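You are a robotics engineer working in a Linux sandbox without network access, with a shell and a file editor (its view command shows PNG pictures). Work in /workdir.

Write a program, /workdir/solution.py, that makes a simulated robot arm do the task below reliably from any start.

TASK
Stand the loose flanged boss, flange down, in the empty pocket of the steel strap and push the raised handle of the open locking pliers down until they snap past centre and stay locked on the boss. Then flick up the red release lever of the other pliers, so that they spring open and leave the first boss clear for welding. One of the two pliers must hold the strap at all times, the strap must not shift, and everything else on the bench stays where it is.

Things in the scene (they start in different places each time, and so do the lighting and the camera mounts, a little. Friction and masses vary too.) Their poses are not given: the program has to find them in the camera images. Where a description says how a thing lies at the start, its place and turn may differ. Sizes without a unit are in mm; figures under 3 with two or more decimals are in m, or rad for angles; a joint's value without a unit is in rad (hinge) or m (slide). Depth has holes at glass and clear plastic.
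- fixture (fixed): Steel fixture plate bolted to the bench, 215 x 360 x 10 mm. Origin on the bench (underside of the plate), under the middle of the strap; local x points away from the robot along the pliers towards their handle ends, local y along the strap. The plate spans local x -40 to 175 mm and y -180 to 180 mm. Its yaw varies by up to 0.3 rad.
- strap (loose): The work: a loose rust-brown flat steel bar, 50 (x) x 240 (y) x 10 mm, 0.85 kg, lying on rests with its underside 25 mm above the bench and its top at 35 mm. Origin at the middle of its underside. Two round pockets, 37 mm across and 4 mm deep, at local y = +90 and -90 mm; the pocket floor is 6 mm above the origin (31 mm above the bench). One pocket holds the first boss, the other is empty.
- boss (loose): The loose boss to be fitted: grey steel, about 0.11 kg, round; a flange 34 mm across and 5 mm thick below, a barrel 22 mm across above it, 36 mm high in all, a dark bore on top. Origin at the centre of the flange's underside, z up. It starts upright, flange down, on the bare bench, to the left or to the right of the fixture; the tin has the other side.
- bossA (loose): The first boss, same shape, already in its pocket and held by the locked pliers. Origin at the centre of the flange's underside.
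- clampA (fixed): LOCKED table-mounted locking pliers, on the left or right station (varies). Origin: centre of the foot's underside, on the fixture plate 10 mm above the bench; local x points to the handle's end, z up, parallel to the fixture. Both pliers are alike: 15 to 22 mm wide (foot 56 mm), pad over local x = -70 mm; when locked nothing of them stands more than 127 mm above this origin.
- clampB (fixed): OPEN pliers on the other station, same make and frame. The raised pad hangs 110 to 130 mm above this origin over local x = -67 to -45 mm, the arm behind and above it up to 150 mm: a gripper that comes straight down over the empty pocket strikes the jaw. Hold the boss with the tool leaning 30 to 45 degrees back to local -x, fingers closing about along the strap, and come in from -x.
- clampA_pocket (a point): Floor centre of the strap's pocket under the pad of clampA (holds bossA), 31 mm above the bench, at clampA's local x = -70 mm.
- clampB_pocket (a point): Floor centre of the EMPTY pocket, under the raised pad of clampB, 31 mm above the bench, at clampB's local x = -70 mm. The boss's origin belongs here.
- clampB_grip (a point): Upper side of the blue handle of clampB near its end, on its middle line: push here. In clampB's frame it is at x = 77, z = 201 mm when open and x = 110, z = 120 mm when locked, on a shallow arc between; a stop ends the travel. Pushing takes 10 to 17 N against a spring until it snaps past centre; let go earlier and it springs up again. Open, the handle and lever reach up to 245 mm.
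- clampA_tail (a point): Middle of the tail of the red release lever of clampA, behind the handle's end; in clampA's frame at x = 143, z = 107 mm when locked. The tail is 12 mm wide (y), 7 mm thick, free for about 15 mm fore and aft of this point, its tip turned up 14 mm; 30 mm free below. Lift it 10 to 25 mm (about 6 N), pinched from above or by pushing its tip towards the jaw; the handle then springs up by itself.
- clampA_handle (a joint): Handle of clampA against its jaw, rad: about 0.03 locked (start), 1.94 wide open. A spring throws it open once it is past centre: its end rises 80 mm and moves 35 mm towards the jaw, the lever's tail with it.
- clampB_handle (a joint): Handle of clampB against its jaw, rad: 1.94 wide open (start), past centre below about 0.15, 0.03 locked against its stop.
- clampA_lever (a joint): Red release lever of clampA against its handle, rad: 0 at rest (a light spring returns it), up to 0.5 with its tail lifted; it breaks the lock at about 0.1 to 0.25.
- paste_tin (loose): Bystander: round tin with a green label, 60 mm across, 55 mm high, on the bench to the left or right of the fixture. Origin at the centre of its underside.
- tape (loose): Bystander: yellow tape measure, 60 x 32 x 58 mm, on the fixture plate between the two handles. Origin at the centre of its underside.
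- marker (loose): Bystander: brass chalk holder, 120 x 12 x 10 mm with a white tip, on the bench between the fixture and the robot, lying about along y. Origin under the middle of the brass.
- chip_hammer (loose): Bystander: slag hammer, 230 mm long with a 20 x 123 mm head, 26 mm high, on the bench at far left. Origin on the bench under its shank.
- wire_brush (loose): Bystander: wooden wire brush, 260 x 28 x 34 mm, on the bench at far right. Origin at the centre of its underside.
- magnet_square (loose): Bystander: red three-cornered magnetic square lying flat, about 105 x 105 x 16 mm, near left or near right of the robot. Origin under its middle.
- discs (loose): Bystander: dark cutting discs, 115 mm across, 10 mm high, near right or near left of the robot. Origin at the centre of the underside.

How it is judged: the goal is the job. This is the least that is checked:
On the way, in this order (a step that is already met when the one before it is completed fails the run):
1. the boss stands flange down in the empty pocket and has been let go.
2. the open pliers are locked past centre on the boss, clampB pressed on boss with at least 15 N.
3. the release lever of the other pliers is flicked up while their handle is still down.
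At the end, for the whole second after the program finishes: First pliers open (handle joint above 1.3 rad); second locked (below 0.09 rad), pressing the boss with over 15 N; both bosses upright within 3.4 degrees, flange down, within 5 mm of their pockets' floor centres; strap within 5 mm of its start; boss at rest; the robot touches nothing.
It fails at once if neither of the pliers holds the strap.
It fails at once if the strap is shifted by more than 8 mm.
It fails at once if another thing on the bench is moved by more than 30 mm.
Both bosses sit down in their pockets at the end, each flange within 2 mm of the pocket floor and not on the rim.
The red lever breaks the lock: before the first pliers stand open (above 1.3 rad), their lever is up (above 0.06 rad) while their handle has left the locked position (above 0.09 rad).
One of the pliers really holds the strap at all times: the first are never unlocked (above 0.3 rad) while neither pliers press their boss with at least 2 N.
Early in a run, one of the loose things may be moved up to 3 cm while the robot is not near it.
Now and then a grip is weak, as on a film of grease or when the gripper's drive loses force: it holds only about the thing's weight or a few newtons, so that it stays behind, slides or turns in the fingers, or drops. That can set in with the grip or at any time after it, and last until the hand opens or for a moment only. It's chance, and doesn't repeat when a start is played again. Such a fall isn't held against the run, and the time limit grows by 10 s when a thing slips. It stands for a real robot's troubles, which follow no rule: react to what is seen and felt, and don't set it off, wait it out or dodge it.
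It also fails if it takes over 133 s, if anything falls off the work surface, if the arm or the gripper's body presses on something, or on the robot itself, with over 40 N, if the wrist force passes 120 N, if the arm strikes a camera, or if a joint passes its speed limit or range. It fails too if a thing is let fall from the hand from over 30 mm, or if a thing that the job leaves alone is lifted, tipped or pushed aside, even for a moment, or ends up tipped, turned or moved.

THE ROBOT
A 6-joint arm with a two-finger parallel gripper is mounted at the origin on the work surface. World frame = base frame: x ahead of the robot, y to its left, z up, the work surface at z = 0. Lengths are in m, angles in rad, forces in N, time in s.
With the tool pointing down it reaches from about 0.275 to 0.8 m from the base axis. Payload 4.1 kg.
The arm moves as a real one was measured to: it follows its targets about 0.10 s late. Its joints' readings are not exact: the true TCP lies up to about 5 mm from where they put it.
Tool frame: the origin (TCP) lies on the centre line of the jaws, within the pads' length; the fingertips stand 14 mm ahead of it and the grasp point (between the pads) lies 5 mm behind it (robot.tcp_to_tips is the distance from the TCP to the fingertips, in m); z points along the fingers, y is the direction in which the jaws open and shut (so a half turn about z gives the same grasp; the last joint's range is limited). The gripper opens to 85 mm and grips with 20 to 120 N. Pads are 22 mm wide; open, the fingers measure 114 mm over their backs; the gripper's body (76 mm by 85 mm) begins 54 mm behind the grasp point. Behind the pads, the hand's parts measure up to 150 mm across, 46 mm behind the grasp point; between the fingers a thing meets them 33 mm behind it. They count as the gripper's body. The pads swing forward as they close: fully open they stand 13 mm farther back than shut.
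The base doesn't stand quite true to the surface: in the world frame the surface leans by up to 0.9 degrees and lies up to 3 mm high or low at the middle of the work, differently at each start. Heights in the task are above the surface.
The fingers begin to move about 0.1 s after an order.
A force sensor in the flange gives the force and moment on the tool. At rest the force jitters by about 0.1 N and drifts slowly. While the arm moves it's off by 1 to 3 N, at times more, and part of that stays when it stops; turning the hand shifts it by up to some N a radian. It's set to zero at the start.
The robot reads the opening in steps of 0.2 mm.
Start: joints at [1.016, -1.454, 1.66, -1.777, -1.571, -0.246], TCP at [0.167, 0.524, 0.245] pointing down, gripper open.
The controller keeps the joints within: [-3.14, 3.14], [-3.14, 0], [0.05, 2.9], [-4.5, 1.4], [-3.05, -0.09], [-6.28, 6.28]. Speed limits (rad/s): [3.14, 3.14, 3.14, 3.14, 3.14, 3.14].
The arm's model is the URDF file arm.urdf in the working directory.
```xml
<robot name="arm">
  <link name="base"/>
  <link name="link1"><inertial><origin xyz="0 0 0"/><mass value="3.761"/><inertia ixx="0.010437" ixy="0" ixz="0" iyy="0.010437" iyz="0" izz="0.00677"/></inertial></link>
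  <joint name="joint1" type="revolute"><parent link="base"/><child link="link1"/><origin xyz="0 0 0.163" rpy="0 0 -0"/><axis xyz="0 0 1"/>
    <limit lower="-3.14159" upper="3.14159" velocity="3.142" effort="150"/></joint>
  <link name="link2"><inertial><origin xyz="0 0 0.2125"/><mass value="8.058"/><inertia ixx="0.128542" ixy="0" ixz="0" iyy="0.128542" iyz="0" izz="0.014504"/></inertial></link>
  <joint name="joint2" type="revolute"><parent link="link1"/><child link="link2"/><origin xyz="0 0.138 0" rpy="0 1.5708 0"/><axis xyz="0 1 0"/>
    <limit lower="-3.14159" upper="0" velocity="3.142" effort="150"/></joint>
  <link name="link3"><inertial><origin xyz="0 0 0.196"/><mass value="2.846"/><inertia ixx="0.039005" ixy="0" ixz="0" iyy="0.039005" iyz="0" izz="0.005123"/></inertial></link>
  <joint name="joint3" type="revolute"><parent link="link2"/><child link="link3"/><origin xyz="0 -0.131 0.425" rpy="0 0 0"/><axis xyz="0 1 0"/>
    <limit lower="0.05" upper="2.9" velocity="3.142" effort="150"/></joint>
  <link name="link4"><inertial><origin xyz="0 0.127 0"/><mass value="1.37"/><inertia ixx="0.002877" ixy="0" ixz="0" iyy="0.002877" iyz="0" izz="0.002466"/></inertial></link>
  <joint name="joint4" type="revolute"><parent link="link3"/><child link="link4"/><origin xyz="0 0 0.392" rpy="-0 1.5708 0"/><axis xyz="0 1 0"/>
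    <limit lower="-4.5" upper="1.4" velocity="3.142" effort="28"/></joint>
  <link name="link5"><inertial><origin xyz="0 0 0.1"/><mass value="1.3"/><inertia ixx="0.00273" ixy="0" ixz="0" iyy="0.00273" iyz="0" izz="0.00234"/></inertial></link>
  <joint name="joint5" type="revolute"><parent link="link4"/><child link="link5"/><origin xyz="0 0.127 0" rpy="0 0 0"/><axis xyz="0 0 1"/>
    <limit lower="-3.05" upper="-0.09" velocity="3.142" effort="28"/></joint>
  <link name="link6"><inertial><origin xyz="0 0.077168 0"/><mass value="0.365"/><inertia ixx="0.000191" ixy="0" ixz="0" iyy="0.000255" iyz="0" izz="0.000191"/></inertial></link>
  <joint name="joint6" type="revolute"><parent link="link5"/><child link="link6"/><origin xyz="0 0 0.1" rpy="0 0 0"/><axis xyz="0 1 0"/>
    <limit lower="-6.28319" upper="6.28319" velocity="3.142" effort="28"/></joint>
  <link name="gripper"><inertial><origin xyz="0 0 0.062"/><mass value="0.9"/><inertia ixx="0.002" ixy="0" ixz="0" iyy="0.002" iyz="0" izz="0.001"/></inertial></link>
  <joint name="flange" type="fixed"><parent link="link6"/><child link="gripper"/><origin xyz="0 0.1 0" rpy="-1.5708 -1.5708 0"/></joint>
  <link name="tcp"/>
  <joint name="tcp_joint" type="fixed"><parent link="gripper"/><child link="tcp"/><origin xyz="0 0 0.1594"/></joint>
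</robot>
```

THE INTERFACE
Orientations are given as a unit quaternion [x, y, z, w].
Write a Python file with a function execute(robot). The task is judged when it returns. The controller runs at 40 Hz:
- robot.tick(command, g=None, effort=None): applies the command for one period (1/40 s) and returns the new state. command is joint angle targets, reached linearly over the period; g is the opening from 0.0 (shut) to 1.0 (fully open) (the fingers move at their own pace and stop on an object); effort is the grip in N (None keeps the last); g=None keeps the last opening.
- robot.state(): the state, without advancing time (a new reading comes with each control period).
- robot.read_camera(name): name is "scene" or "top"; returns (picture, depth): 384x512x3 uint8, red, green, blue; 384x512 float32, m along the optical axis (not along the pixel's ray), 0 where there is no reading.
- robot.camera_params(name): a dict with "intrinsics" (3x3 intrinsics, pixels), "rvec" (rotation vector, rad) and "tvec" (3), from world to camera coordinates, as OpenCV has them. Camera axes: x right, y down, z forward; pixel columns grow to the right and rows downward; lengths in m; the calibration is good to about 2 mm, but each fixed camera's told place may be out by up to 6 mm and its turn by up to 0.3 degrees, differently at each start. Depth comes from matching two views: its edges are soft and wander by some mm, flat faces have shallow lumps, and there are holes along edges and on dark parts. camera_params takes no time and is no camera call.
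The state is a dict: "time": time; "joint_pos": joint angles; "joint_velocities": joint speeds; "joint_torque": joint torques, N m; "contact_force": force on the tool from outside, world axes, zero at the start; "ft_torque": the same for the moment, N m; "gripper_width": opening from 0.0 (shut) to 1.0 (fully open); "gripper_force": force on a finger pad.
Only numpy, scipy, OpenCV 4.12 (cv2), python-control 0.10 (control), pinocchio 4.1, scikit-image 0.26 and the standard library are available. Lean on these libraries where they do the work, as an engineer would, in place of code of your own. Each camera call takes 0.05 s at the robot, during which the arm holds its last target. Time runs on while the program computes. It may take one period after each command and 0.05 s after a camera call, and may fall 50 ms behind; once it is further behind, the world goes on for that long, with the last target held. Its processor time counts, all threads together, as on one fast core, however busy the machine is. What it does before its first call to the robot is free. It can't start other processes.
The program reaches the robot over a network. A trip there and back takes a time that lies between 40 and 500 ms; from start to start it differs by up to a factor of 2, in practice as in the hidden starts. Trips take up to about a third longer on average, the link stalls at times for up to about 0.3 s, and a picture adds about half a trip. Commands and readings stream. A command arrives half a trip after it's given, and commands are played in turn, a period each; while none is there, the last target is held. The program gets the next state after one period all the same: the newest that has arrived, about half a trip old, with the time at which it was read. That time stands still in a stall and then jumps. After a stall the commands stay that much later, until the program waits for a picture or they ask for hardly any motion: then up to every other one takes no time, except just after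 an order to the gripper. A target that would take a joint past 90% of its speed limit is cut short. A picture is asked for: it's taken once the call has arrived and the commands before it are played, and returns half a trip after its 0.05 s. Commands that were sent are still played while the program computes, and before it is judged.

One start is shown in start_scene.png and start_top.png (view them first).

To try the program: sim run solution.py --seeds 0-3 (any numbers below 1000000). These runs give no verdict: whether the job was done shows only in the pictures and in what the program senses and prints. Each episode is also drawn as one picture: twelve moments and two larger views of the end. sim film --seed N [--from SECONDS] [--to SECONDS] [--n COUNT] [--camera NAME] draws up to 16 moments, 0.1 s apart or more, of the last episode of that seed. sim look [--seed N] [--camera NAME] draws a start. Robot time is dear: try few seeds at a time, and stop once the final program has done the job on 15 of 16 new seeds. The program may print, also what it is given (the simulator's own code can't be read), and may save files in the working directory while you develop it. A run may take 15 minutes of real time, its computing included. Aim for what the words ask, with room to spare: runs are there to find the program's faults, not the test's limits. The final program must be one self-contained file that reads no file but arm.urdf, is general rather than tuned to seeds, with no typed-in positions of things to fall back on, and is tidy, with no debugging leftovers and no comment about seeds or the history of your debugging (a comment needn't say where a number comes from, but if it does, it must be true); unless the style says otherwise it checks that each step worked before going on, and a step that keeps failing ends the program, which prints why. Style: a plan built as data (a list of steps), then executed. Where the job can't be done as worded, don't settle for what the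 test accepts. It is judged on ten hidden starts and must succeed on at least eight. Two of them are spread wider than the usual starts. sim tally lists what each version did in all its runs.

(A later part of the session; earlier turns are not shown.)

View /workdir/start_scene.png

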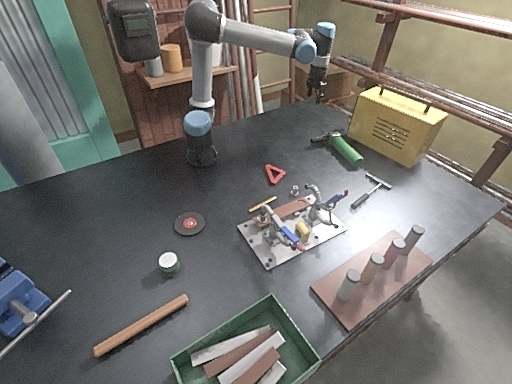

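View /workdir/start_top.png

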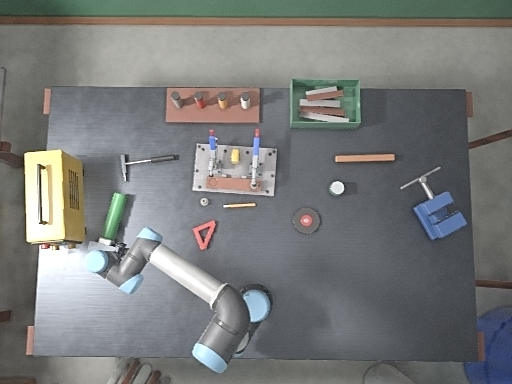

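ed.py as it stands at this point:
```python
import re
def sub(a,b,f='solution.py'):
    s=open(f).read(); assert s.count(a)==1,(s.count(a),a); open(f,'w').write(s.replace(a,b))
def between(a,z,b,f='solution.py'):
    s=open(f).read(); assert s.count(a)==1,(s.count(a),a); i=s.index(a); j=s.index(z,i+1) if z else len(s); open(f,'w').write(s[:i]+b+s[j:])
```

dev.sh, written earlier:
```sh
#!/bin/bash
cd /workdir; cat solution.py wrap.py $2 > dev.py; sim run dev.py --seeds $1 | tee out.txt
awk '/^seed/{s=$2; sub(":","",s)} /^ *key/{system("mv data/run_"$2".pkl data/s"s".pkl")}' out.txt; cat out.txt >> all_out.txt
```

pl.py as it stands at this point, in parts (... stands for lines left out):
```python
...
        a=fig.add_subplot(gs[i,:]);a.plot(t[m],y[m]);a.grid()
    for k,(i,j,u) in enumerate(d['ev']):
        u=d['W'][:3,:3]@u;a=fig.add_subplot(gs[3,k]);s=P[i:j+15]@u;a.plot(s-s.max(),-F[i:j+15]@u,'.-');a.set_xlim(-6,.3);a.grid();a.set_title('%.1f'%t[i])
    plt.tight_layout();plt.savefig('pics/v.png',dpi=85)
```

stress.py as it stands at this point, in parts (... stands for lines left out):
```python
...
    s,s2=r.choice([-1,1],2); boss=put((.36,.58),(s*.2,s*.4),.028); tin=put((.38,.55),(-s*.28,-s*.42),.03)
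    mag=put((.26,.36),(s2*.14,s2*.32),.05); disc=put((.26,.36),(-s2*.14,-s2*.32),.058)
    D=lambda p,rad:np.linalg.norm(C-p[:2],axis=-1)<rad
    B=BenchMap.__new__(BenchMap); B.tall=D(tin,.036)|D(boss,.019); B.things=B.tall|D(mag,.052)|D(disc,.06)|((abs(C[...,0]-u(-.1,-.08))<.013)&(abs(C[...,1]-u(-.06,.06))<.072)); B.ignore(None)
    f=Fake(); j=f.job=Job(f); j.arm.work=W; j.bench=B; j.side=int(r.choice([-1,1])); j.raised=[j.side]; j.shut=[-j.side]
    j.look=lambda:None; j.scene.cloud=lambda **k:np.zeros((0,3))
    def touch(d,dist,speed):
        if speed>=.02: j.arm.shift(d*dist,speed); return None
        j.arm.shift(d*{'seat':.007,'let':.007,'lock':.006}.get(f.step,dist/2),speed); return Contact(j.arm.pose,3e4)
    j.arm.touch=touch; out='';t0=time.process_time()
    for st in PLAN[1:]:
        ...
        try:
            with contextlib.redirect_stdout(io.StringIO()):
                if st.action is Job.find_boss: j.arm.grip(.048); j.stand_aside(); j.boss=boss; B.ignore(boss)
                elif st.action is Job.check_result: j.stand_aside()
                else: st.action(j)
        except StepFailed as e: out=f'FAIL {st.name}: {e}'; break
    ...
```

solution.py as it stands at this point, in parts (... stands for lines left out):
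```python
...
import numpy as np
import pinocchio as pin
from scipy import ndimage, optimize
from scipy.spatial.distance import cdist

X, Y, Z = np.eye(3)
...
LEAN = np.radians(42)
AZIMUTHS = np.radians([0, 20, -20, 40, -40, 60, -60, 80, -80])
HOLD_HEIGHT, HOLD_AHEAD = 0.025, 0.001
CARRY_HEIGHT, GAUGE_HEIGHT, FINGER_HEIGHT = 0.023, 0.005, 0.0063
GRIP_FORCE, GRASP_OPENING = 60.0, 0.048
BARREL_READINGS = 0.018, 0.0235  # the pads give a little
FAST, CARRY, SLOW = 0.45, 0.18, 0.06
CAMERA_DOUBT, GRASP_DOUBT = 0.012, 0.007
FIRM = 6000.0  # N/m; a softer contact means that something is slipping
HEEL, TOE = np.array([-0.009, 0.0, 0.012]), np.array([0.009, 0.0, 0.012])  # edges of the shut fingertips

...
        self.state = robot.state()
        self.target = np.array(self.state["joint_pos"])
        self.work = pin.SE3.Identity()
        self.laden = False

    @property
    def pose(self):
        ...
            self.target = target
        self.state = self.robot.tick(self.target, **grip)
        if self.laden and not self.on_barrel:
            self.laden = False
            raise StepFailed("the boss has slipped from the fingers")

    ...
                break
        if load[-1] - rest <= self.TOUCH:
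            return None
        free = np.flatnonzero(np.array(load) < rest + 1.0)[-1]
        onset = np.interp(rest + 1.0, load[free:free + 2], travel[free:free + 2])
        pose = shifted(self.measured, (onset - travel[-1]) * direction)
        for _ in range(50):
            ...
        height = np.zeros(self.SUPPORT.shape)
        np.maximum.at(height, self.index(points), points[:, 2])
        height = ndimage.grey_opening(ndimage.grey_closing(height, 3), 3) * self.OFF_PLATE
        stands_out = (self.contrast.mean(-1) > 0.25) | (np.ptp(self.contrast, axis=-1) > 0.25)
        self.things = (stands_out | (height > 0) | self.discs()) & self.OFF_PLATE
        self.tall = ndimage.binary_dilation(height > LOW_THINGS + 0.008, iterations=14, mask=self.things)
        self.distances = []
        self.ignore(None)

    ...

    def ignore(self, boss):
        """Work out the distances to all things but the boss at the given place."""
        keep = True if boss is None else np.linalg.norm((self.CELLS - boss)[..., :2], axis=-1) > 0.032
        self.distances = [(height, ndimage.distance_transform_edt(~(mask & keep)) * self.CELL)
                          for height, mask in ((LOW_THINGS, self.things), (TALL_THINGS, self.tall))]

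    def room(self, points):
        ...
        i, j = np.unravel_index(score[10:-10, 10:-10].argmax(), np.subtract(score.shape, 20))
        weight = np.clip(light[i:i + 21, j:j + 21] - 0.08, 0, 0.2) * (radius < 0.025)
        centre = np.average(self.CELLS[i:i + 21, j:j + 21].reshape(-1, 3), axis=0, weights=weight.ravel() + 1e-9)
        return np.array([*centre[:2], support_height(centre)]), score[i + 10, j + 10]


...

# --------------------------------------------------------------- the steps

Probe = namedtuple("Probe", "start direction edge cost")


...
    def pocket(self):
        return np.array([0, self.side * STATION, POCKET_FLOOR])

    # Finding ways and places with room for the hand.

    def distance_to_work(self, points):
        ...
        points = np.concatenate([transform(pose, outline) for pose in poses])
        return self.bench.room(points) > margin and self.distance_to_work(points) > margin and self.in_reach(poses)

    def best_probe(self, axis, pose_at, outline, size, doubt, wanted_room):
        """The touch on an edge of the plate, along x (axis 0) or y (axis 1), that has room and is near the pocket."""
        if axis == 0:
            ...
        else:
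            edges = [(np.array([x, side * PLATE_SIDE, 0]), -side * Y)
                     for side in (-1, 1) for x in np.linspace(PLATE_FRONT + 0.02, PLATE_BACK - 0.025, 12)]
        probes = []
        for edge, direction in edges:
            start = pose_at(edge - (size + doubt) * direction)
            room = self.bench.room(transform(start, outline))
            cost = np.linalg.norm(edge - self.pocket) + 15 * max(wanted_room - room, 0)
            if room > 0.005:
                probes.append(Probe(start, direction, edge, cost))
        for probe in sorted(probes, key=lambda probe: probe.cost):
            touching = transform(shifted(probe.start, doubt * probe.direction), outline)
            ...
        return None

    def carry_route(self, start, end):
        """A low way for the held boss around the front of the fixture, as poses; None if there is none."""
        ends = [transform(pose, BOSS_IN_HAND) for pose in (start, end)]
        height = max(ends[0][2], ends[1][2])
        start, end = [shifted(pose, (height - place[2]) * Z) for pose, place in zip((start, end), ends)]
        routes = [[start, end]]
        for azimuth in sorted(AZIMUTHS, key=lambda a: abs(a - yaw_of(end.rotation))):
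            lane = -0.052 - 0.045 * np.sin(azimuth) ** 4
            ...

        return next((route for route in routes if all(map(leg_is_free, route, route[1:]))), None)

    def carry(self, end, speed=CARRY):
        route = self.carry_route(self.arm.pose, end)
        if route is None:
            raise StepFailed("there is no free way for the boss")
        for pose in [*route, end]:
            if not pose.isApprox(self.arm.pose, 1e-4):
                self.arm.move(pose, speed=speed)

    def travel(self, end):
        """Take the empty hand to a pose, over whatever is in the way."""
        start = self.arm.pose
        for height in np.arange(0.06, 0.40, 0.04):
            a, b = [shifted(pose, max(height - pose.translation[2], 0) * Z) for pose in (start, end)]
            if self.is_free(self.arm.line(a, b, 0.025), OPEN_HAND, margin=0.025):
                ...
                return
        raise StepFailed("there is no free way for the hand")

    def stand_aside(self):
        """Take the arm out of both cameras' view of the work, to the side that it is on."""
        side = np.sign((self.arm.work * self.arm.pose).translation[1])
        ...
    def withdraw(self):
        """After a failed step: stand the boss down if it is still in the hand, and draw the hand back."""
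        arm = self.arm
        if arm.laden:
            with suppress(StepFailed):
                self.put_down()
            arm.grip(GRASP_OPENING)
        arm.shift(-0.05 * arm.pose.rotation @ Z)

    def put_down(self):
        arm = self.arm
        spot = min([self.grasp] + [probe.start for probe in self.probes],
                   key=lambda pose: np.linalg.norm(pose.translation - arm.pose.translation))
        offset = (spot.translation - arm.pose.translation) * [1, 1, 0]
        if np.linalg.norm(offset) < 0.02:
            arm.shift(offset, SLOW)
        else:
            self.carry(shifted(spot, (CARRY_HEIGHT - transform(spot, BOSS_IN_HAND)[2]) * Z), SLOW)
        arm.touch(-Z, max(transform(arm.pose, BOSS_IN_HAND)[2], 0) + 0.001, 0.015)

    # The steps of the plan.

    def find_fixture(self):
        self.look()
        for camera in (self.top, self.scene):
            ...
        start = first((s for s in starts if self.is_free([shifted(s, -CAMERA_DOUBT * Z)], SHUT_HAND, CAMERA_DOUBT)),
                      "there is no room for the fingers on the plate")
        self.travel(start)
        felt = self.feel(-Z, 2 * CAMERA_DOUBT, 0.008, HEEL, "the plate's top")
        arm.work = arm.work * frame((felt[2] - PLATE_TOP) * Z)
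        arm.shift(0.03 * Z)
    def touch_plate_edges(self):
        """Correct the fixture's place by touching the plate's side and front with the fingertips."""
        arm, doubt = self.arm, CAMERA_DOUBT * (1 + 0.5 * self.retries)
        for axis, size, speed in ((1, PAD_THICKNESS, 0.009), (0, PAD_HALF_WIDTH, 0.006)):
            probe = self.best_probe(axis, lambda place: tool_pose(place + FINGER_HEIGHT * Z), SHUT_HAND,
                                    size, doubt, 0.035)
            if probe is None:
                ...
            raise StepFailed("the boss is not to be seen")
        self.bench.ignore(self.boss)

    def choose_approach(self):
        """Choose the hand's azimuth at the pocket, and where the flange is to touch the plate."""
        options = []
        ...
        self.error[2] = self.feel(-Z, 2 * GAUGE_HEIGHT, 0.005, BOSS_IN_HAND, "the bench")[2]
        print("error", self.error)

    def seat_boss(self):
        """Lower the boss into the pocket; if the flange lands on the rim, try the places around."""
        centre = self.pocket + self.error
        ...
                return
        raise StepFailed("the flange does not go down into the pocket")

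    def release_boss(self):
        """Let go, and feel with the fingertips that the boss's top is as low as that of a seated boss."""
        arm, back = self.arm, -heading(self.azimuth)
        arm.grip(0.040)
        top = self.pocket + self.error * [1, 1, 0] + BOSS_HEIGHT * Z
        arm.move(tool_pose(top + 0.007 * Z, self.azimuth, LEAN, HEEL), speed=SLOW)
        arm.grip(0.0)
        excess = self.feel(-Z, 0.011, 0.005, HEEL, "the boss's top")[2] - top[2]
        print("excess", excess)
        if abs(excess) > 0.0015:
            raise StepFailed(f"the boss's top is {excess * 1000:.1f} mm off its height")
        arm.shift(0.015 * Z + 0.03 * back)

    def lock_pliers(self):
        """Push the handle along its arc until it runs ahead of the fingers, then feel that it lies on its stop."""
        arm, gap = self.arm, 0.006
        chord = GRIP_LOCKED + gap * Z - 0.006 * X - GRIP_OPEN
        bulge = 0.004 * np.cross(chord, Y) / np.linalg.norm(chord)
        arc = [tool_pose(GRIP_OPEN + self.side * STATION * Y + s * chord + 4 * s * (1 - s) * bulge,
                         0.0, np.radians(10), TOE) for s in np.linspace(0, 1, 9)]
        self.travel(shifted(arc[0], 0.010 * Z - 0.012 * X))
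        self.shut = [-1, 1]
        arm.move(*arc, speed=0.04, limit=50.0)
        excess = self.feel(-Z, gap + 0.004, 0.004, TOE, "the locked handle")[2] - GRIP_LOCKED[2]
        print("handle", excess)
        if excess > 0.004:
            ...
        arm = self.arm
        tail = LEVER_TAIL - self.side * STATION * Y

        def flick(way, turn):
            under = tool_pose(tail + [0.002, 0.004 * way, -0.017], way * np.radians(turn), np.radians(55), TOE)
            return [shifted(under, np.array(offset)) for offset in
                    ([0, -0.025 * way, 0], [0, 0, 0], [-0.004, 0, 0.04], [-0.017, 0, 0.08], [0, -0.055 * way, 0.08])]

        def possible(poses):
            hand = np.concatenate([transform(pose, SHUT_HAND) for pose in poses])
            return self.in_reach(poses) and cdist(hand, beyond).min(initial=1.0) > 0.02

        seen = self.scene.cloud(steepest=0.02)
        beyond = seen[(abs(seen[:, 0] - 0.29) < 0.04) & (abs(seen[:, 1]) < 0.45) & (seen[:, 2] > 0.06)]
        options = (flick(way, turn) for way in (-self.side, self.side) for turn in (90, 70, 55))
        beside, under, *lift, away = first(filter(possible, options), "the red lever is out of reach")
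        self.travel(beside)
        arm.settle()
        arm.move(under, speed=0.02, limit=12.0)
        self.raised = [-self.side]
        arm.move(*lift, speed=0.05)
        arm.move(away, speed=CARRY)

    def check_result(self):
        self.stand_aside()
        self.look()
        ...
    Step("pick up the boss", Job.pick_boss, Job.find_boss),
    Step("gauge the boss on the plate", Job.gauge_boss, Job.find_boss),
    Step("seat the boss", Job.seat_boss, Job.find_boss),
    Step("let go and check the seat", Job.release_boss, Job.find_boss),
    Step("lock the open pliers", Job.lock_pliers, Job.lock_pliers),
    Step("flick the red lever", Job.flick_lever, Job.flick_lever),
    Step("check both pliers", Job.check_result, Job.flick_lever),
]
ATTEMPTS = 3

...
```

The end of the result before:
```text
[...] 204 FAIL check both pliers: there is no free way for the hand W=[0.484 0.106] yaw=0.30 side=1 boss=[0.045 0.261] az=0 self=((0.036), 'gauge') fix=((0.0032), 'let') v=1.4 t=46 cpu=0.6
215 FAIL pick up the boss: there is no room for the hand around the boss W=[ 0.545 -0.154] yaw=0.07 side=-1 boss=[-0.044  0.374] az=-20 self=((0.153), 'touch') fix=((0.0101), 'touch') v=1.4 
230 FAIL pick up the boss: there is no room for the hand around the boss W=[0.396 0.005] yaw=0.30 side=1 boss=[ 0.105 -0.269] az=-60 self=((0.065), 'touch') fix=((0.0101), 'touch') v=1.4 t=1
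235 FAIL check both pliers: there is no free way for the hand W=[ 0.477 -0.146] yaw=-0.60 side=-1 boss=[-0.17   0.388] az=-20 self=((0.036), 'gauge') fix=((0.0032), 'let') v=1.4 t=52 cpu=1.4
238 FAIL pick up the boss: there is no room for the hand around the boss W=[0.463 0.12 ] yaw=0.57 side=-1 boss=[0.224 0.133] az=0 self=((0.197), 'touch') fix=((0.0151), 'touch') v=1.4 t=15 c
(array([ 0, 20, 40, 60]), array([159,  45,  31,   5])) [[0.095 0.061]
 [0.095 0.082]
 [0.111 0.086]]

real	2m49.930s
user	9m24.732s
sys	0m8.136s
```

```bash
cd /workdir; python - <<'E'
from ed import *
between('        routes = [[start, end]]','    def carry(','''        vias = [holding_pose(np.array([-0.052 - 0.045 * np.sin(azimuth) ** 4, y, height]), azimuth)
                for azimuth in AZIMUTHS for y in (-0.25, -0.16, 0.16, 0.25)]
        vias += [holding_pose(np.array([x, np.copysign(width, y), height]), azimuth)
                 for pose, (x, y, _) in zip((start, end), ends)
                 for width in (0.16, 0.25) for azimuth in (0.0, yaw_of(pose.rotation))]
        nodes = [start, end] + [pose for pose in vias if self.is_free([pose], LADEN_HAND)]
        places = [(*pose.translation[:2], 0.15 * yaw_of(pose.rotation)) for pose in nodes]
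        costs, free = cdist(places, places) + 0.03, set()
        while True:
            _, towards_end = csgraph.dijkstra(costs, indices=1, return_predecessors=True)
            if towards_end[0] < 0:
                return None
            route = [0]
            while route[-1] != 1:
                route.append(towards_end[route[-1]])
            for a, b in sorted(set(zip(route, route[1:])) - free, key=min):
                if not self.is_free(self.arm.line(nodes[a], nodes[b], 0.02), LADEN_HAND):
                    costs[a, b] = costs[b, a] = np.inf
                    break
                free.add((a, b))
            else:
                return [nodes[i] for i in route]

''')
sub('A low way for the held boss around the front of the fixture','The shortest low way for the held boss around the fixture')
sub('from scipy.spatial','from scipy.sparse import csgraph\nfrom scipy.spatial')
between('        def flick(way','        def possible','''        def flick(way, turn):
            stations = [  # from the tail: x, y in the direction of approach, z; lean in degrees
                (0.002, -0.021, -0.017, 55), (0.002, 0.004, -0.017, 55), (-0.002, 0.004, 0.023, 55),
                (-0.015, 0.004, 0.063, 55), (0.002, -0.050, 0.063, 55), (0.0, -0.090, 0.110, 15)]
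            return [tool_pose(tail + [x, way * y, z], way * np.radians(turn), np.radians(lean), TOE)
                    for x, y, z, lean in stations]

''')
sub('beside, under, *lift, away =','beside, under, lifted, thrown, away, upright =')
sub('arm.move(*lift,','arm.move(lifted, thrown,');sub('arm.move(away,','arm.move(away, upright,')
E
time OMP_NUM_THREADS=1 python stress.py 240 > st.txt; cut -c1-210 st.txt| tail -20
```

```bash
cd /workdir; ./dev.sh 5-8 | grep -v ': done$' 
```

```text
65 FAIL gauge the boss on the plate: there is no free way for the boss W=[0.403 0.006] yaw=-0.07 side=1 boss=[0.141 0.324] az=60 self=((0.059), 'gauge') fix=((0.0101), 'touch') v=1.4 t=25 cpu=1.3
75 FAIL gauge the boss on the plate: there is no free way for the boss W=[ 0.43  -0.118] yaw=-0.15 side=1 boss=[ 0.162 -0.259] az=60 self=((0.051), 'gauge') fix=((0.0134), 'gauge') v=1.4 t=28 cpu=2.5
106 FAIL check both pliers: there is no free way for the hand W=[ 0.557 -0.156] yaw=-0.54 side=-1 boss=[-0.184  0.338] az=-40 self=((0.126), 'pick') fix=((0.0032), 'seat') v=1.4 t=52 cpu=1.9
109 FAIL pick up the boss: there is no room for the hand around the boss W=[0.485 0.116] yaw=0.41 side=1 boss=[-0.184 -0.44 ] az=-20 self=((0.182), 'touch') fix=((0.0101), 'touch') v=1.4 t=17 cpu=26.0
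117 FAIL pick up the boss: there is no room for the hand around the boss W=[ 0.539 -0.116] yaw=-0.14 side=-1 boss=[-0.118  0.364] az=20 self=((0.188), 'touch') fix=((0.0113), 'touch') v=1.4 t=16 cpu=21.2
136 FAIL pick up the boss: there is no room for the hand around the boss W=[ 0.416 -0.146] yaw=-0.61 side=-1 boss=[ 0.245 -0.087] az=40 self=((0.041), 'touch') fix=((0.0174), 'touch') v=1.4 t=16 cpu=0.4
150 FAIL gauge the boss on the plate: there is no free way for the boss W=[0.396 0.146] yaw=0.55 side=1 boss=[-0.112 -0.401] az=60 self=((0.045), 'gauge') fix=((0.01), 'touch') v=1.4 t=27 cpu=2.1
156 FAIL pick up the boss: there is no room for the hand around the boss W=[ 0.418 -0.168] yaw=-0.67 side=-1 boss=[ 0.232 -0.045] az=-40 self=((0.047), 'touch') fix=((0.0173), 'touch') v=1.4 t=16 cpu=0.6
215 FAIL pick up the boss: there is no room for the hand around the boss W=[ 0.545 -0.154] yaw=0.07 side=-1 boss=[-0.044  0.374] az=-20 self=((0.153), 'touch') fix=((0.0101), 'touch') v=1.4 t=16 cpu=22.9
230 FAIL pick up the boss: there is no room for the hand around the boss W=[0.396 0.005] yaw=0.30 side=1 boss=[ 0.105 -0.269] az=-60 self=((0.065), 'touch') fix=((0.0101), 'touch') v=1.4 t=15 cpu=24.1
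(array([ 0, 20, 40, 60]), array([159,  45,  31,   5])) [[0.095 0.061]
 [0.095 0.082]
 [0.111 0.086]]

real	4m15.209s
user	13m56.470s
sys	0m10.858s
```

```text
seed 5: ran (72.11 s, 0.42 s of it while the program computed)
  peaks (forces smoothed over 0.04 s; joint_speed as a share of its limit): {'wrist_N': 66.98, 'joint_speed': 0.44}
  printed:
       touch [-0. -0. -1.] 13.77 of 24.0 k=61
       touch [0. 1. 0.] 10.77 of 24.0 k=24
       touch [1. 0. 0.] 16.13 of 24.0 k=32
    boss [-0.2966 -0.3036  0.    ] 0.42127734
    azimuth 0.0 [array([-0.0045, -0.18  ,  0.    ]), array([-0.04 , -0.124,  0.   ])]
     21.3 s  pick up the boss: FAILED, there is no room for the hand around the boss
    boss [-0.2965 -0.3035  0.    ] 0.41342252
    azimuth 0.0 [array([-0.0045, -0.18  ,  0.    ]), array([-0.04 , -0.124,  0.   ])]
       touch [0. 1. 0.] 7.11 of 14.0 k=19
       touch [1. 0. 0.] 10.10 of 14.0 k=14
       touch [-0. -0. -1.] 4.24 of 10.0 k=46
    error [0.0031 0.0001 0.0008]
       touch [-0. -0. -1.] 6.52 of 10.0 k=42
    seat [0. 0. 0.] 0.00048505216811151747
       touch [-0. -0. -1.] 6.83 of 11.0 k=39
    excess 0.00017461534552427882
       touch [-0. -0. -1.] 3.09 of 10.0 k=15
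    handle 0.0029177826515985605
    The job is done.
    key -0.00691
seed 6: ran (72.99 s, 0.78 s of it while the program computed)
  peaks (forces smoothed over 0.04 s; joint_speed as a share of its limit): {'wrist_N': 76.88, 'joint_speed': 0.45}
  printed:
       touch [-0. -0. -1.] 13.01 of 24.0 k=65
       touch [0. 1. 0.] 11.59 of 24.0 k=24
       touch [1. 0. 0.] 11.89 of 24.0 k=35
    boss [-0.0252  0.4615  0.    ] 0.604567
    azimuth 0.0 [array([-0.0045, -0.18  ,  0.    ]), array([-0.04 , -0.124,  0.   ])]
       touch [0. 1. 0.] 7.02 of 14.0 k=18
       touch [1. 0. 0.] 1.26 of 14.0 k=21
       touch [-0. -0. -1.] 6.52 of 10.0 k=41
    error [-0.0058  0.     -0.0015]
       touch [-0. -0. -1.] 6.61 of 10.0 k=37
    seat [0. 0. 0.] 0.0003936406268213975
       touch [-0. -0. -1.] 6.83 of 11.0 k=31
    excess 0.00016758267426739137
       touch [-0. -0. -1.] 3.22 of 10.0 k=13
    handle 0.0027898614383326803
    The job is done.
    key -0.02430
seed 7: ran (66.79 s, 0.33 s of it while the program computed)
  peaks (forces smoothed over 0.04 s; joint_speed as a share of its limit): {'wrist_N': 74.36, 'joint_speed': 0.45}
  printed:
       touch [-0. -0. -1.] 13.57 of 24.0 k=67
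       touch [-0. -1. -0.] 15.11 of 24.0 k=23
       touch [1. 0. 0.] 16.18 of 24.0 k=35
    boss [-0.0652  0.2198  0.    ] 0.39031702
    azimuth 0.0 [array([-0.0045,  0.18  ,  0.    ]), array([-0.04 ,  0.093,  0.   ])]
       touch [-0. -1. -0.] 6.86 of 14.0 k=19
       touch [1. 0. 0.] 5.30 of 14.0 k=22
       touch [-0. -0. -1.] 5.33 of 10.0 k=42
    error [-0.0017  0.0001 -0.0003]
       touch [-0. -0. -1.] 6.82 of 10.0 k=40
    seat [0. 0. 0.] 0.00017706715181209365
       touch [-0. -0. -1.] 5.68 of 11.0 k=26
    excess 0.00131704925083867
       touch [-0. -0. -1.] 3.09 of 10.0 k=14
    handle 0.002916723171266261
    The job is done.
    key -0.00469
seed 8: ran (67.3 s, 0.62 s of it while the program computed)
  peaks (forces smoothed over 0.04 s; joint_speed as a share of its limit): {'wrist_N': 73.27, 'joint_speed': 0.45}
  printed:
       touch [-0. -0. -1.] 12.37 of 24.0 k=70
       touch [0. 1. 0.] 13.72 of 24.0 k=25
       touch [1. 0. 0.] 10.69 of 24.0 k=35
    boss [-0.0028  0.2329  0.    ] 0.5892451
    azimuth 0.0 [array([-0.0045, -0.18  ,  0.    ]), array([-0.04 , -0.124,  0.   ])]
       touch [0. 1. 0.] 7.04 of 14.0 k=17
       touch [1. 0. 0.] 3.52 of 14.0 k=19
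       touch [-0. -0. -1.] 7.09 of 10.0 k=41
    error [-0.0035  0.     -0.0021]
       touch [-0. -0. -1.] 6.48 of 10.0 k=41
    seat [0. 0. 0.] 0.000518846540956304
       touch [-0. -0. -1.] 6.51 of 11.0 k=32
    excess 0.000493314897554567
       touch [-0. -0. -1.] 3.34 of 10.0 k=15
    handle 0.0026645255671833845
    The job is done.
    key -0.03962
seed 5 drawn, picture: /workdir/pics/film_14_5.png
seed 6 drawn, picture: /workdir/pics/film_14_6.png
seed 7 drawn, picture: /workdir/pics/film_14_7.png
seed 8 drawn, picture: /workdir/pics/film_14_8.png
4 run
```

```bash
cd /workdir; cat > maps.py <<'E'
import sys
from pl import *
import solution as S, off
def job(d):
  dd={'p':d['p'],**{n:[p[2] for p in d['pics'] if p[0]==n] for n in('top','scene')}}
  J=S.Job(off.Fake(dd));J.find_fixture();J.all={n:list(dd[n]) for n in('top','scene')};J.dd=dd;return J
def at(J,k):
  for n in('top','scene'): J.dd[n]=[J.all[n][k]]
  J.look()
if __name__=='__main__':
  fig,ax=plt.subplots(3,2,figsize=(20,17))
  for r,(s,k) in enumerate(((5,1),(7,1))):
    J=job(load(s));at(J,k);B=S.BenchMap(J.top,J.scene,J.first_map)
    ax[r,0].imshow(B.picture.clip(0,255).astype('uint8'),origin='lower');ax[r,1].imshow(B.things*1+B.tall-.5*B.OFF_PLATE,origin='lower')
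  d=load(7);i,j,u=d['ev'][-2];ax[2,0].plot(d['P'][i:j,2],d['F'][i:j,2],'.-');ax[2,0].plot(d['P'][i:j,2],d['g'][i:j],'.-')
  at(J,-1);ax[2,1].imshow(J.top.colours(S.grid(np.arange(-.06,.26,.001),np.arange(-.22,.22,.001),.035)).clip(0,255).astype('uint8'),origin='lower')
  plt.tight_layout();plt.savefig('pics/v.png',dpi=80)
E
python maps.py
```

View /workdir/pics/v.png

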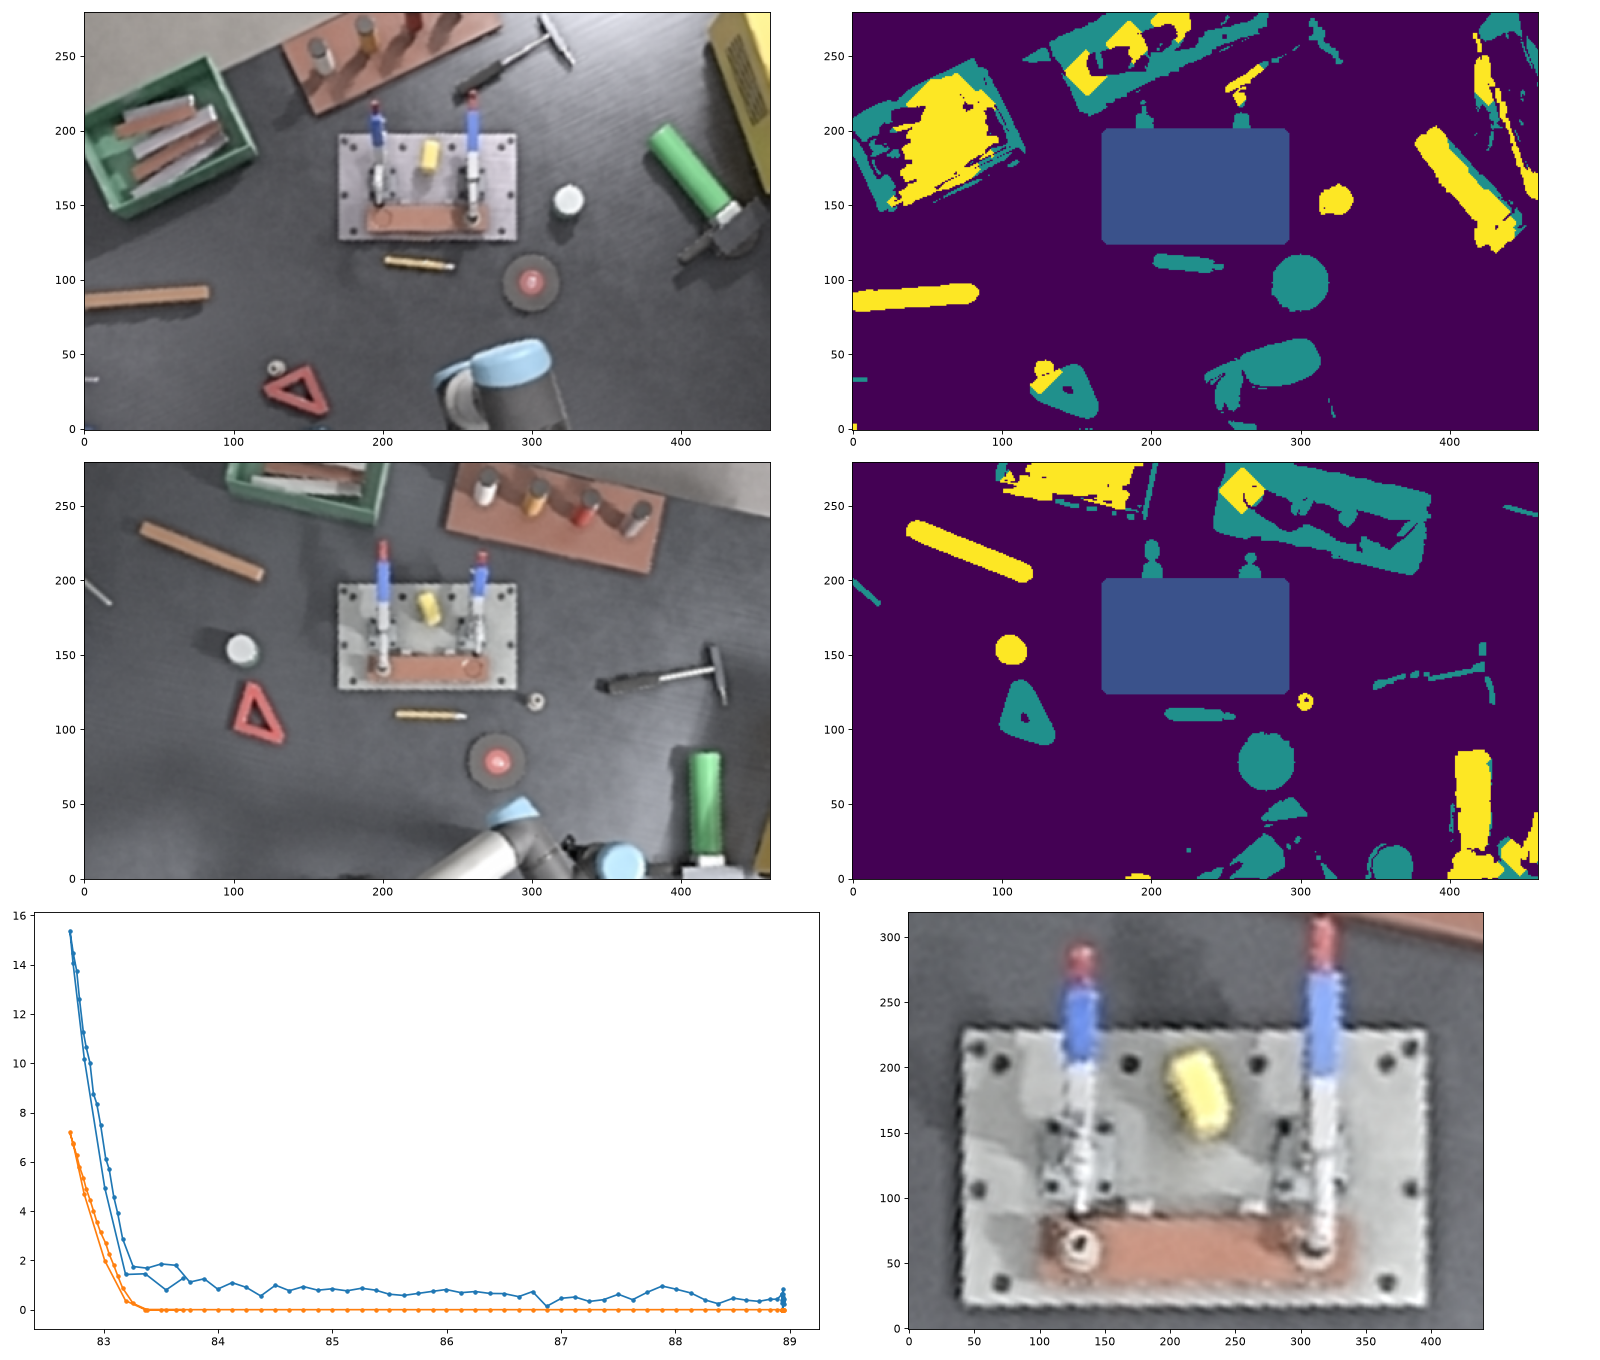

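```bash
cd /workdir; python - <<'E'
from ed import *
sub('60.0, 0.048','60.0, 0.042')
sub('CARRY_HEIGHT, GAUGE_HEIGHT, FINGER_HEIGHT = 0.023, 0.005','CARRY_HEIGHT, GAUGE_HEIGHT, FINGER_HEIGHT = 0.023, 0.0045')
sub('CAMERA_DOUBT, GRASP_DOUBT = 0.012, 0.007\n','CAMERA_DOUBT = 0.012  # how far from its true place the cameras may put the fixture\n')
sub('''< rest + 1.0)[-1]
        onset = np.interp(rest + 1.0,''','''< rest + 2.0)[-1]
        onset = np.interp(rest + 2.0,''')
sub('-0.052 - 0.045 * np.sin','-0.060 - 0.040 * np.sin')
sub('''2 * CAMERA_DOUBT, 0.008, HEEL''','''2 * CAMERA_DOUBT, 0.005, HEEL''')
# bench map
between('        stands_out = (self.contrast','        self.distances = []','''        self.coloured = ((np.ptp(self.contrast, axis=-1) > 0.25) | self.discs()) & self.OFF_PLATE
        self.bright_or_raised = ((self.contrast.mean(-1) > 0.25) | (height > 0)) & self.OFF_PLATE
        self.high = height > LOW_THINGS + 0.008
        self.eye = top.view.inverse().translation
''')
between('        keep = True if','        self.distances = [(','''        away = np.inf if boss is None else np.linalg.norm((self.CELLS - boss)[..., :2], axis=-1)
        things = self.coloured & (away > 0.022) | self.bright_or_raised & (away > 0.032)
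        tall = ndimage.binary_dilation(self.high & (away > 0.040), iterations=14, mask=things)
''')
sub('(LOW_THINGS, self.things), (TALL_THINGS, self.tall)','(LOW_THINGS, things), (TALL_THINGS, tall)');sub('~(mask & keep)','~mask')
sub('''        return np.array([*centre[:2], support_height(centre)]), score[i + 10, j + 10]''','''        support = support_height(centre)
        centre += (self.eye - centre) * support / (self.eye - centre)[2]
        return np.array([*centre[:2], support]), score[i + 10, j + 10]''')
# probes
sub('"start direction edge cost"','"start direction edge doubt cost"');sub('Probe(start, direction, edge, cost)','Probe(start, direction, edge, doubt, cost)')
between('    def best_probe','        probes = []','''    def best_probe(self, directions, pose_at, outline, size, doubt, wanted_room):
        """The touch on an edge of the plate, in one of the directions, that has room and is near the pocket."""
        edges = [(np.array([PLATE_FRONT, y, 0]), X) for y in np.linspace(-0.155, 0.155, 21)]
        edges += [(np.array([x, side * PLATE_SIDE, 0]), -side * Y)
                  for side in (-1, 1) for x in np.linspace(PLATE_FRONT + 0.02, PLATE_BACK - 0.025, 12)]
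        edges = [(edge, direction) for edge, direction in edges if max(np.dot(directions, direction)) > 0.5]
''')
sub('for axis, size, speed in ((1, PAD_THICKNESS, 0.009), (0, PAD','for directions, size, speed in (([Y, -Y], PAD_THICKNESS, 0.009), ([X], PAD')
sub('self.best_probe(axis, lambda place: tool_pose','self.best_probe(directions, lambda place: tool_pose')
sub('height = max(ends[0][2], ends[1][2])','height = max(ends[0][2], ends[1][2], CARRY_HEIGHT)')
between('    def choose_approach','    def seat_boss','''    def flange_probe(self, direction, azimuth):
        # The fingers centre the boss between them; along them, the doubt grows with the way that it has come.
        doubt = 0.004 + abs(direction @ heading(azimuth)) * (0.002 + 0.008 * np.linalg.norm(self.boss))
        return self.best_probe([direction], lambda place: holding_pose(place + GAUGE_HEIGHT * Z, azimuth),
                               LADEN_HAND, FLANGE_RADIUS, doubt, 0.015)

    def choose_approach(self):
        """Choose the hand's azimuth at the pocket, and where the flange is to touch the plate."""
        options = []
        for azimuth in AZIMUTHS:
            front = self.flange_probe(X, azimuth)
            for side in (self.flange_probe(Y, azimuth), self.flange_probe(-Y, azimuth)):
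                if front and side:
                    options.append((0.08 * abs(azimuth) + side.cost + front.cost, azimuth, [side, front]))

        def passable(option):
            _, azimuth, probes = option
            stops = [probe.start for probe in probes] + [holding_pose(self.pocket + 0.012 * Z, azimuth)]
            return all(map(self.carry_route, stops, stops[1:]))

        _, self.azimuth, self.probes = first(filter(passable, sorted(options, key=lambda option: option[0])),
                                             "there is no room to bring the boss to the plate and the pocket")
        print("azimuth", np.degrees(self.azimuth), [p.edge for p in self.probes])

    def pick_boss(self):
        arm, lift = self.arm, max(CARRY_HEIGHT - self.boss[2], 0.012) * Z

        def cost(grasp):
            room = self.bench.room(transform(grasp, OPEN_HAND))
            return abs(yaw_of(grasp.rotation) - self.azimuth) + 150 * max(0.012 - room, 0)

        def possible(grasp):
            return (self.is_free([shifted(grasp, 0.03 * Z), grasp], OPEN_HAND, margin=0.002)
                    and self.carry_route(shifted(grasp, lift), self.probes[0].start))

        grasps = sorted((holding_pose(self.boss, azimuth) for azimuth in AZIMUTHS), key=cost)
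        self.grasp = first(filter(possible, grasps), "there is no room for the hand around the boss")
        self.approach(shifted(self.grasp, 0.03 * Z))
        if arm.touch(-Z, 0.03, 0.02):
            raise StepFailed("the fingers landed on something")
        arm.grip(0.0)
        if not arm.on_barrel:
            raise StepFailed(f"the fingers closed to {arm.opening * 1000:.0f} mm, not on the barrel")
        if arm.state["gripper_force"] < GRIP_FORCE / 3:
            raise StepFailed("the grip is weak")
        arm.laden = True
        arm.shift(lift, SLOW)

    def gauge_boss(self):
        """Touch the bench and two edges of the plate with the flange, to learn just where it is."""
        self.error = np.zeros(3)
        for probe in self.probes:
            self.carry(shifted(probe.start, 0.008 * Z))
            self.error[2] = self.feel(-Z, 0.018, 0.008, BOSS_IN_HAND, "the bench")[2]
            if self.error[2] > 0.007:
                raise StepFailed("the flange came down on something, or the boss has slid in the fingers")
            self.arm.move(shifted(probe.start, self.error[2] * Z), speed=SLOW)
            felt = self.feel(probe.direction, 2 * probe.doubt, 0.005, BOSS_IN_HAND, "the plate's edge")
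            self.error += ((felt - probe.edge) @ probe.direction + FLANGE_RADIUS) * probe.direction
            self.arm.shift(-0.003 * probe.direction, SLOW)
        print("error", self.error)

''')
between('        for pose in [*route, end]','    def travel','''        for pose, pace in [(route[0], CARRY), *product(route[1:], [speed]), (end, SLOW)]:
            if not pose.isApprox(self.arm.pose, 1e-4):
                self.arm.move(pose, speed=pace)

''')
sub('''        vias = [holding''','''        if not (self.is_free([start], LADEN_HAND, 0.002) and self.is_free([end], LADEN_HAND, 0.002)):
            return None
        vias = [holding''')
sub('0.02), LADEN_HAND):','0.02)[1:-1] or [nodes[a]], LADEN_HAND):')
sub('''    def stand_aside''','''    def approach(self, pose):
        """Take the empty, leaning hand to a pose from behind, so that it passes under a raised jaw."""
        self.travel(shifted(pose, 0.01 * Z - 0.025 * heading(yaw_of(pose.rotation))))
        self.arm.move(pose, speed=CARRY)

    def stand_aside''')
sub('''        if arm.laden:
            with suppress''','''        arm.laden = False
        arm.settle()
        if arm.closing and arm.opening > 0.008:
            with suppress''')
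sub('''        self.laden = False

    @property
    def pose''','''        self.closing = False  # the fingers were last ordered shut
        self.laden = False    # the boss is in the hand, and its loss is an error

    @property
    def pose''')
sub('''        self.laden = False
        self.tick(g=''','''        self.laden, self.closing = False, opening == 0
        self.tick(g=''')
between('    def put_down','    # The steps of the plan','''    def put_down(self):
        """Lower the boss at the nearest place that is known to be flat and free."""
        arm, here = self.arm, self.arm.pose.translation
        spot = min([self.grasp] + [probe.start for probe in self.probes],
                   key=lambda pose: np.linalg.norm(pose.translation - here))
        offset = (spot.translation - here) * [1, 1, 0]
        if np.linalg.norm(offset) < 0.02:
            arm.shift(offset, SLOW)
        else:
            self.carry(shifted(spot, 0.018 * Z), SLOW)
        boss = transform(arm.pose, BOSS_IN_HAND)
        arm.touch(-Z, max(boss[2] - support_height(boss), 0) + 0.001, 0.012)

''')
between('    def release_boss','    def lock_pliers','''    def release_boss(self):
        self.arm.grip(GRASP_OPENING)
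        self.arm.move(self.over_seated_boss(), speed=SLOW)

    def check_seat(self):
        """Feel with the fingertips that the boss's top is just as high as that of a seated boss."""
        self.arm.grip(0.0)
        self.seat_unchecked = False
        excess = self.feel(-Z, 0.011, 0.005, HEEL, "the boss's top")[2] - POCKET_FLOOR - BOSS_HEIGHT
        print("excess", excess)
        if abs(excess) > 0.0018:
            raise StepFailed(f"the boss's top is {excess * 1000:.1f} mm off its height")
        self.arm.shift(0.015 * Z - 0.03 * heading(self.azimuth))

''')
sub('''    # Finding ways''','''    def over_seated_boss(self):
        return tool_pose(self.pocket + (BOSS_HEIGHT + 0.007) * Z, self.azimuth, LEAN, HEEL)

    # Finding ways''')
sub('        self.seat_unchecked = False\n','')
sub('''    Step("let go and check the seat", Job.release_boss, Job.find_boss),
''','''    Step("let the boss go", Job.release_boss, Job.find_boss),
    Step("feel that it sits in the pocket", Job.check_seat, Job.find_boss),
''')
sub('arm, gap = self.arm, 0.006','arm, gap, edge = self.arm, 0.006, TOE[0] * X + TIP * Z')
sub('np.radians(10), TOE)','np.radians(10), edge)');sub('0.004, TOE, "the locked','0.004, edge, "the locked')
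between('    def check_result','# -------','''    def check_opened(self):
        self.stand_aside()
        self.look()
        if not handle_is_up(self.scene, -self.side):
            raise StepFailed("the first pliers have not sprung open")

    def check_locked(self):
        if handle_is_up(self.scene, self.side):
            raise StepFailed("the second pliers have sprung open again")


''')
between('    def check_opened','# -------','''    def check_locked(self):
        self.stand_aside()
        self.look()
        if handle_is_up(self.scene, self.side):
            self.raised = [-1, 1]
            raise StepFailed("the second pliers have sprung open again")

    def check_opened(self):
        if not handle_is_up(self.scene, -self.side):
            raise StepFailed("the first pliers have not sprung open")


''')
sub('''    Step("check both pliers", Job.check_result, Job.flick_lever),
''','''    Step("see that the second pliers hold", Job.check_locked, Job.lock_pliers),
    Step("see that the first pliers are open", Job.check_opened, Job.flick_lever),
''')
sub('np.arange(0.06, 0.40, 0.04)','np.arange(0.06, 0.40, 0.02)')
s='stress.py'
sub('Job.check_result: j.stand_aside()','Job.check_locked: j.stand_aside()\n                elif st.action is Job.check_opened: pass',s)
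sub("'let':.007","'feel':.007,'gauge':.0125 if d[2] else dist/2",s)
sub('B.tall=D','B.coloured=np.zeros(C.shape[:2],bool); B.high=D',s);sub('B.things=B.tall|','B.bright_or_raised=B.high|',s)
E
sim tally | tail -4; cat > ends.py <<'E'
from maps import *
import cv2
T=[]
for s in sys.argv[1:]:
    J=job(load(s));G=S.grid(np.arange(.28,-.33,-.002),np.arange(.55,-.55,-.002),.015);I=[]
    for k in(0,1,-1): at(J,k);I.append(J.top.colours(G).mean(-1))
    a=np.dstack(I[::-1]).clip(0,255).astype('uint8')
    b=J.top.colours(S.grid(np.arange(.255,-.05,-.001)[:305],np.arange(.15,-.15,-.001),.035)).clip(0,255).astype('uint8')[...,::-1]
    t=np.hstack([a[:305],b]).copy();cv2.putText(t,s,(5,25),0,.8,(0,255,255),2);T.append(t)
T+=[T[0]*0]*(len(T)%2)
cv2.imwrite('pics/v.png',np.vstack([np.hstack(T[i:i+2]) for i in range(0,len(T),2)]))
E
python ends.py 2 5 6 7 8; time OMP_NUM_THREADS=1 python stress.py 240 > st.txt; cut -c1-210 st.txt| tail -20
```

View /workdir/pics/v.png

```text
version 5, dev.py: 4 runs, on seeds 2-5; peak wrist force 123 N, highest fall 0 mm, largest shift of a thing to be left alone 0 mm
version 6, dev.py: 1 runs, on seeds 5; peak wrist force 66 N, highest fall 0 mm, largest shift of a thing to be left alone 0 mm
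version 7, dev.py: 4 runs, on seeds 5-8; peak wrist force 77 N, highest fall 0 mm, largest shift of a thing to be left alone 0 mm
The program as it stands hasn't run.
25 FAIL gauge the boss on the plate: there is no free way for the boss W=[ 0.422 -0.17 ] yaw=-0.58 side=-1 boss=[-0.275  0.308] az=-60 self=((0.071), 'touch') fix=((0.0062), 'gauge') v=1.4 t=32 cpu=2.4
44  W=[ 0.415 -0.082] yaw=-0.26 side=-1 boss=[ 0.046 -0.247] az=-20 self=((0.008), 'lock') fix=((0.0032), 'let') v=1.4 t=61 cpu=2.6
106 FAIL see that the second pliers hold: there is no free way for the hand W=[ 0.557 -0.156] yaw=-0.54 side=-1 boss=[-0.184  0.338] az=0 self=((0.094), 'gauge') fix=((0.0032), 'let') v=1.4 t=55 cpu=2.1
136 FAIL pick up the boss: there is no room for the hand around the boss W=[ 0.416 -0.146] yaw=-0.61 side=-1 boss=[ 0.245 -0.087] az=40 self=((0.041), 'touch') fix=((0.0174), 'touch') v=1.4 t=16 cpu=1.2
156 FAIL pick up the boss: there is no room for the hand around the boss W=[ 0.418 -0.168] yaw=-0.67 side=-1 boss=[ 0.232 -0.045] az=-40 self=((0.047), 'touch') fix=((0.0174), 'touch') v=1.4 t=16 cpu=1.2
171  W=[0.412 0.088] yaw=0.24 side=1 boss=[ 0.035 -0.398] az=20 self=((0.006), 'feel') fix=((0.0032), 'let') v=1.4 t=69 cpu=12.4
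184 FAIL pick up the boss: there is no room for the hand around the boss W=[0.398 0.028] yaw=0.34 side=1 boss=[ 0.005 -0.405] az=-60 self=((0.026), 'touch') fix=((0.0113), 'touch') v=1.4 t=16 cpu=31.0
230 FAIL pick up the boss: there is no room for the hand around the boss W=[0.396 0.005] yaw=0.30 side=1 boss=[ 0.105 -0.269] az=-60 self=((0.065), 'touch') fix=((0.0101), 'touch') v=1.4 t=16 cpu=22.0
(array([ 0, 20, 40, 60, 80]), array([160,  47,  29,   3,   1])) [[0.095 0.061]
 [0.095 0.082]
 [0.112 0.16 ]]

real	4m39.486s
user	15m54.284s
sys	0m7.793s
```

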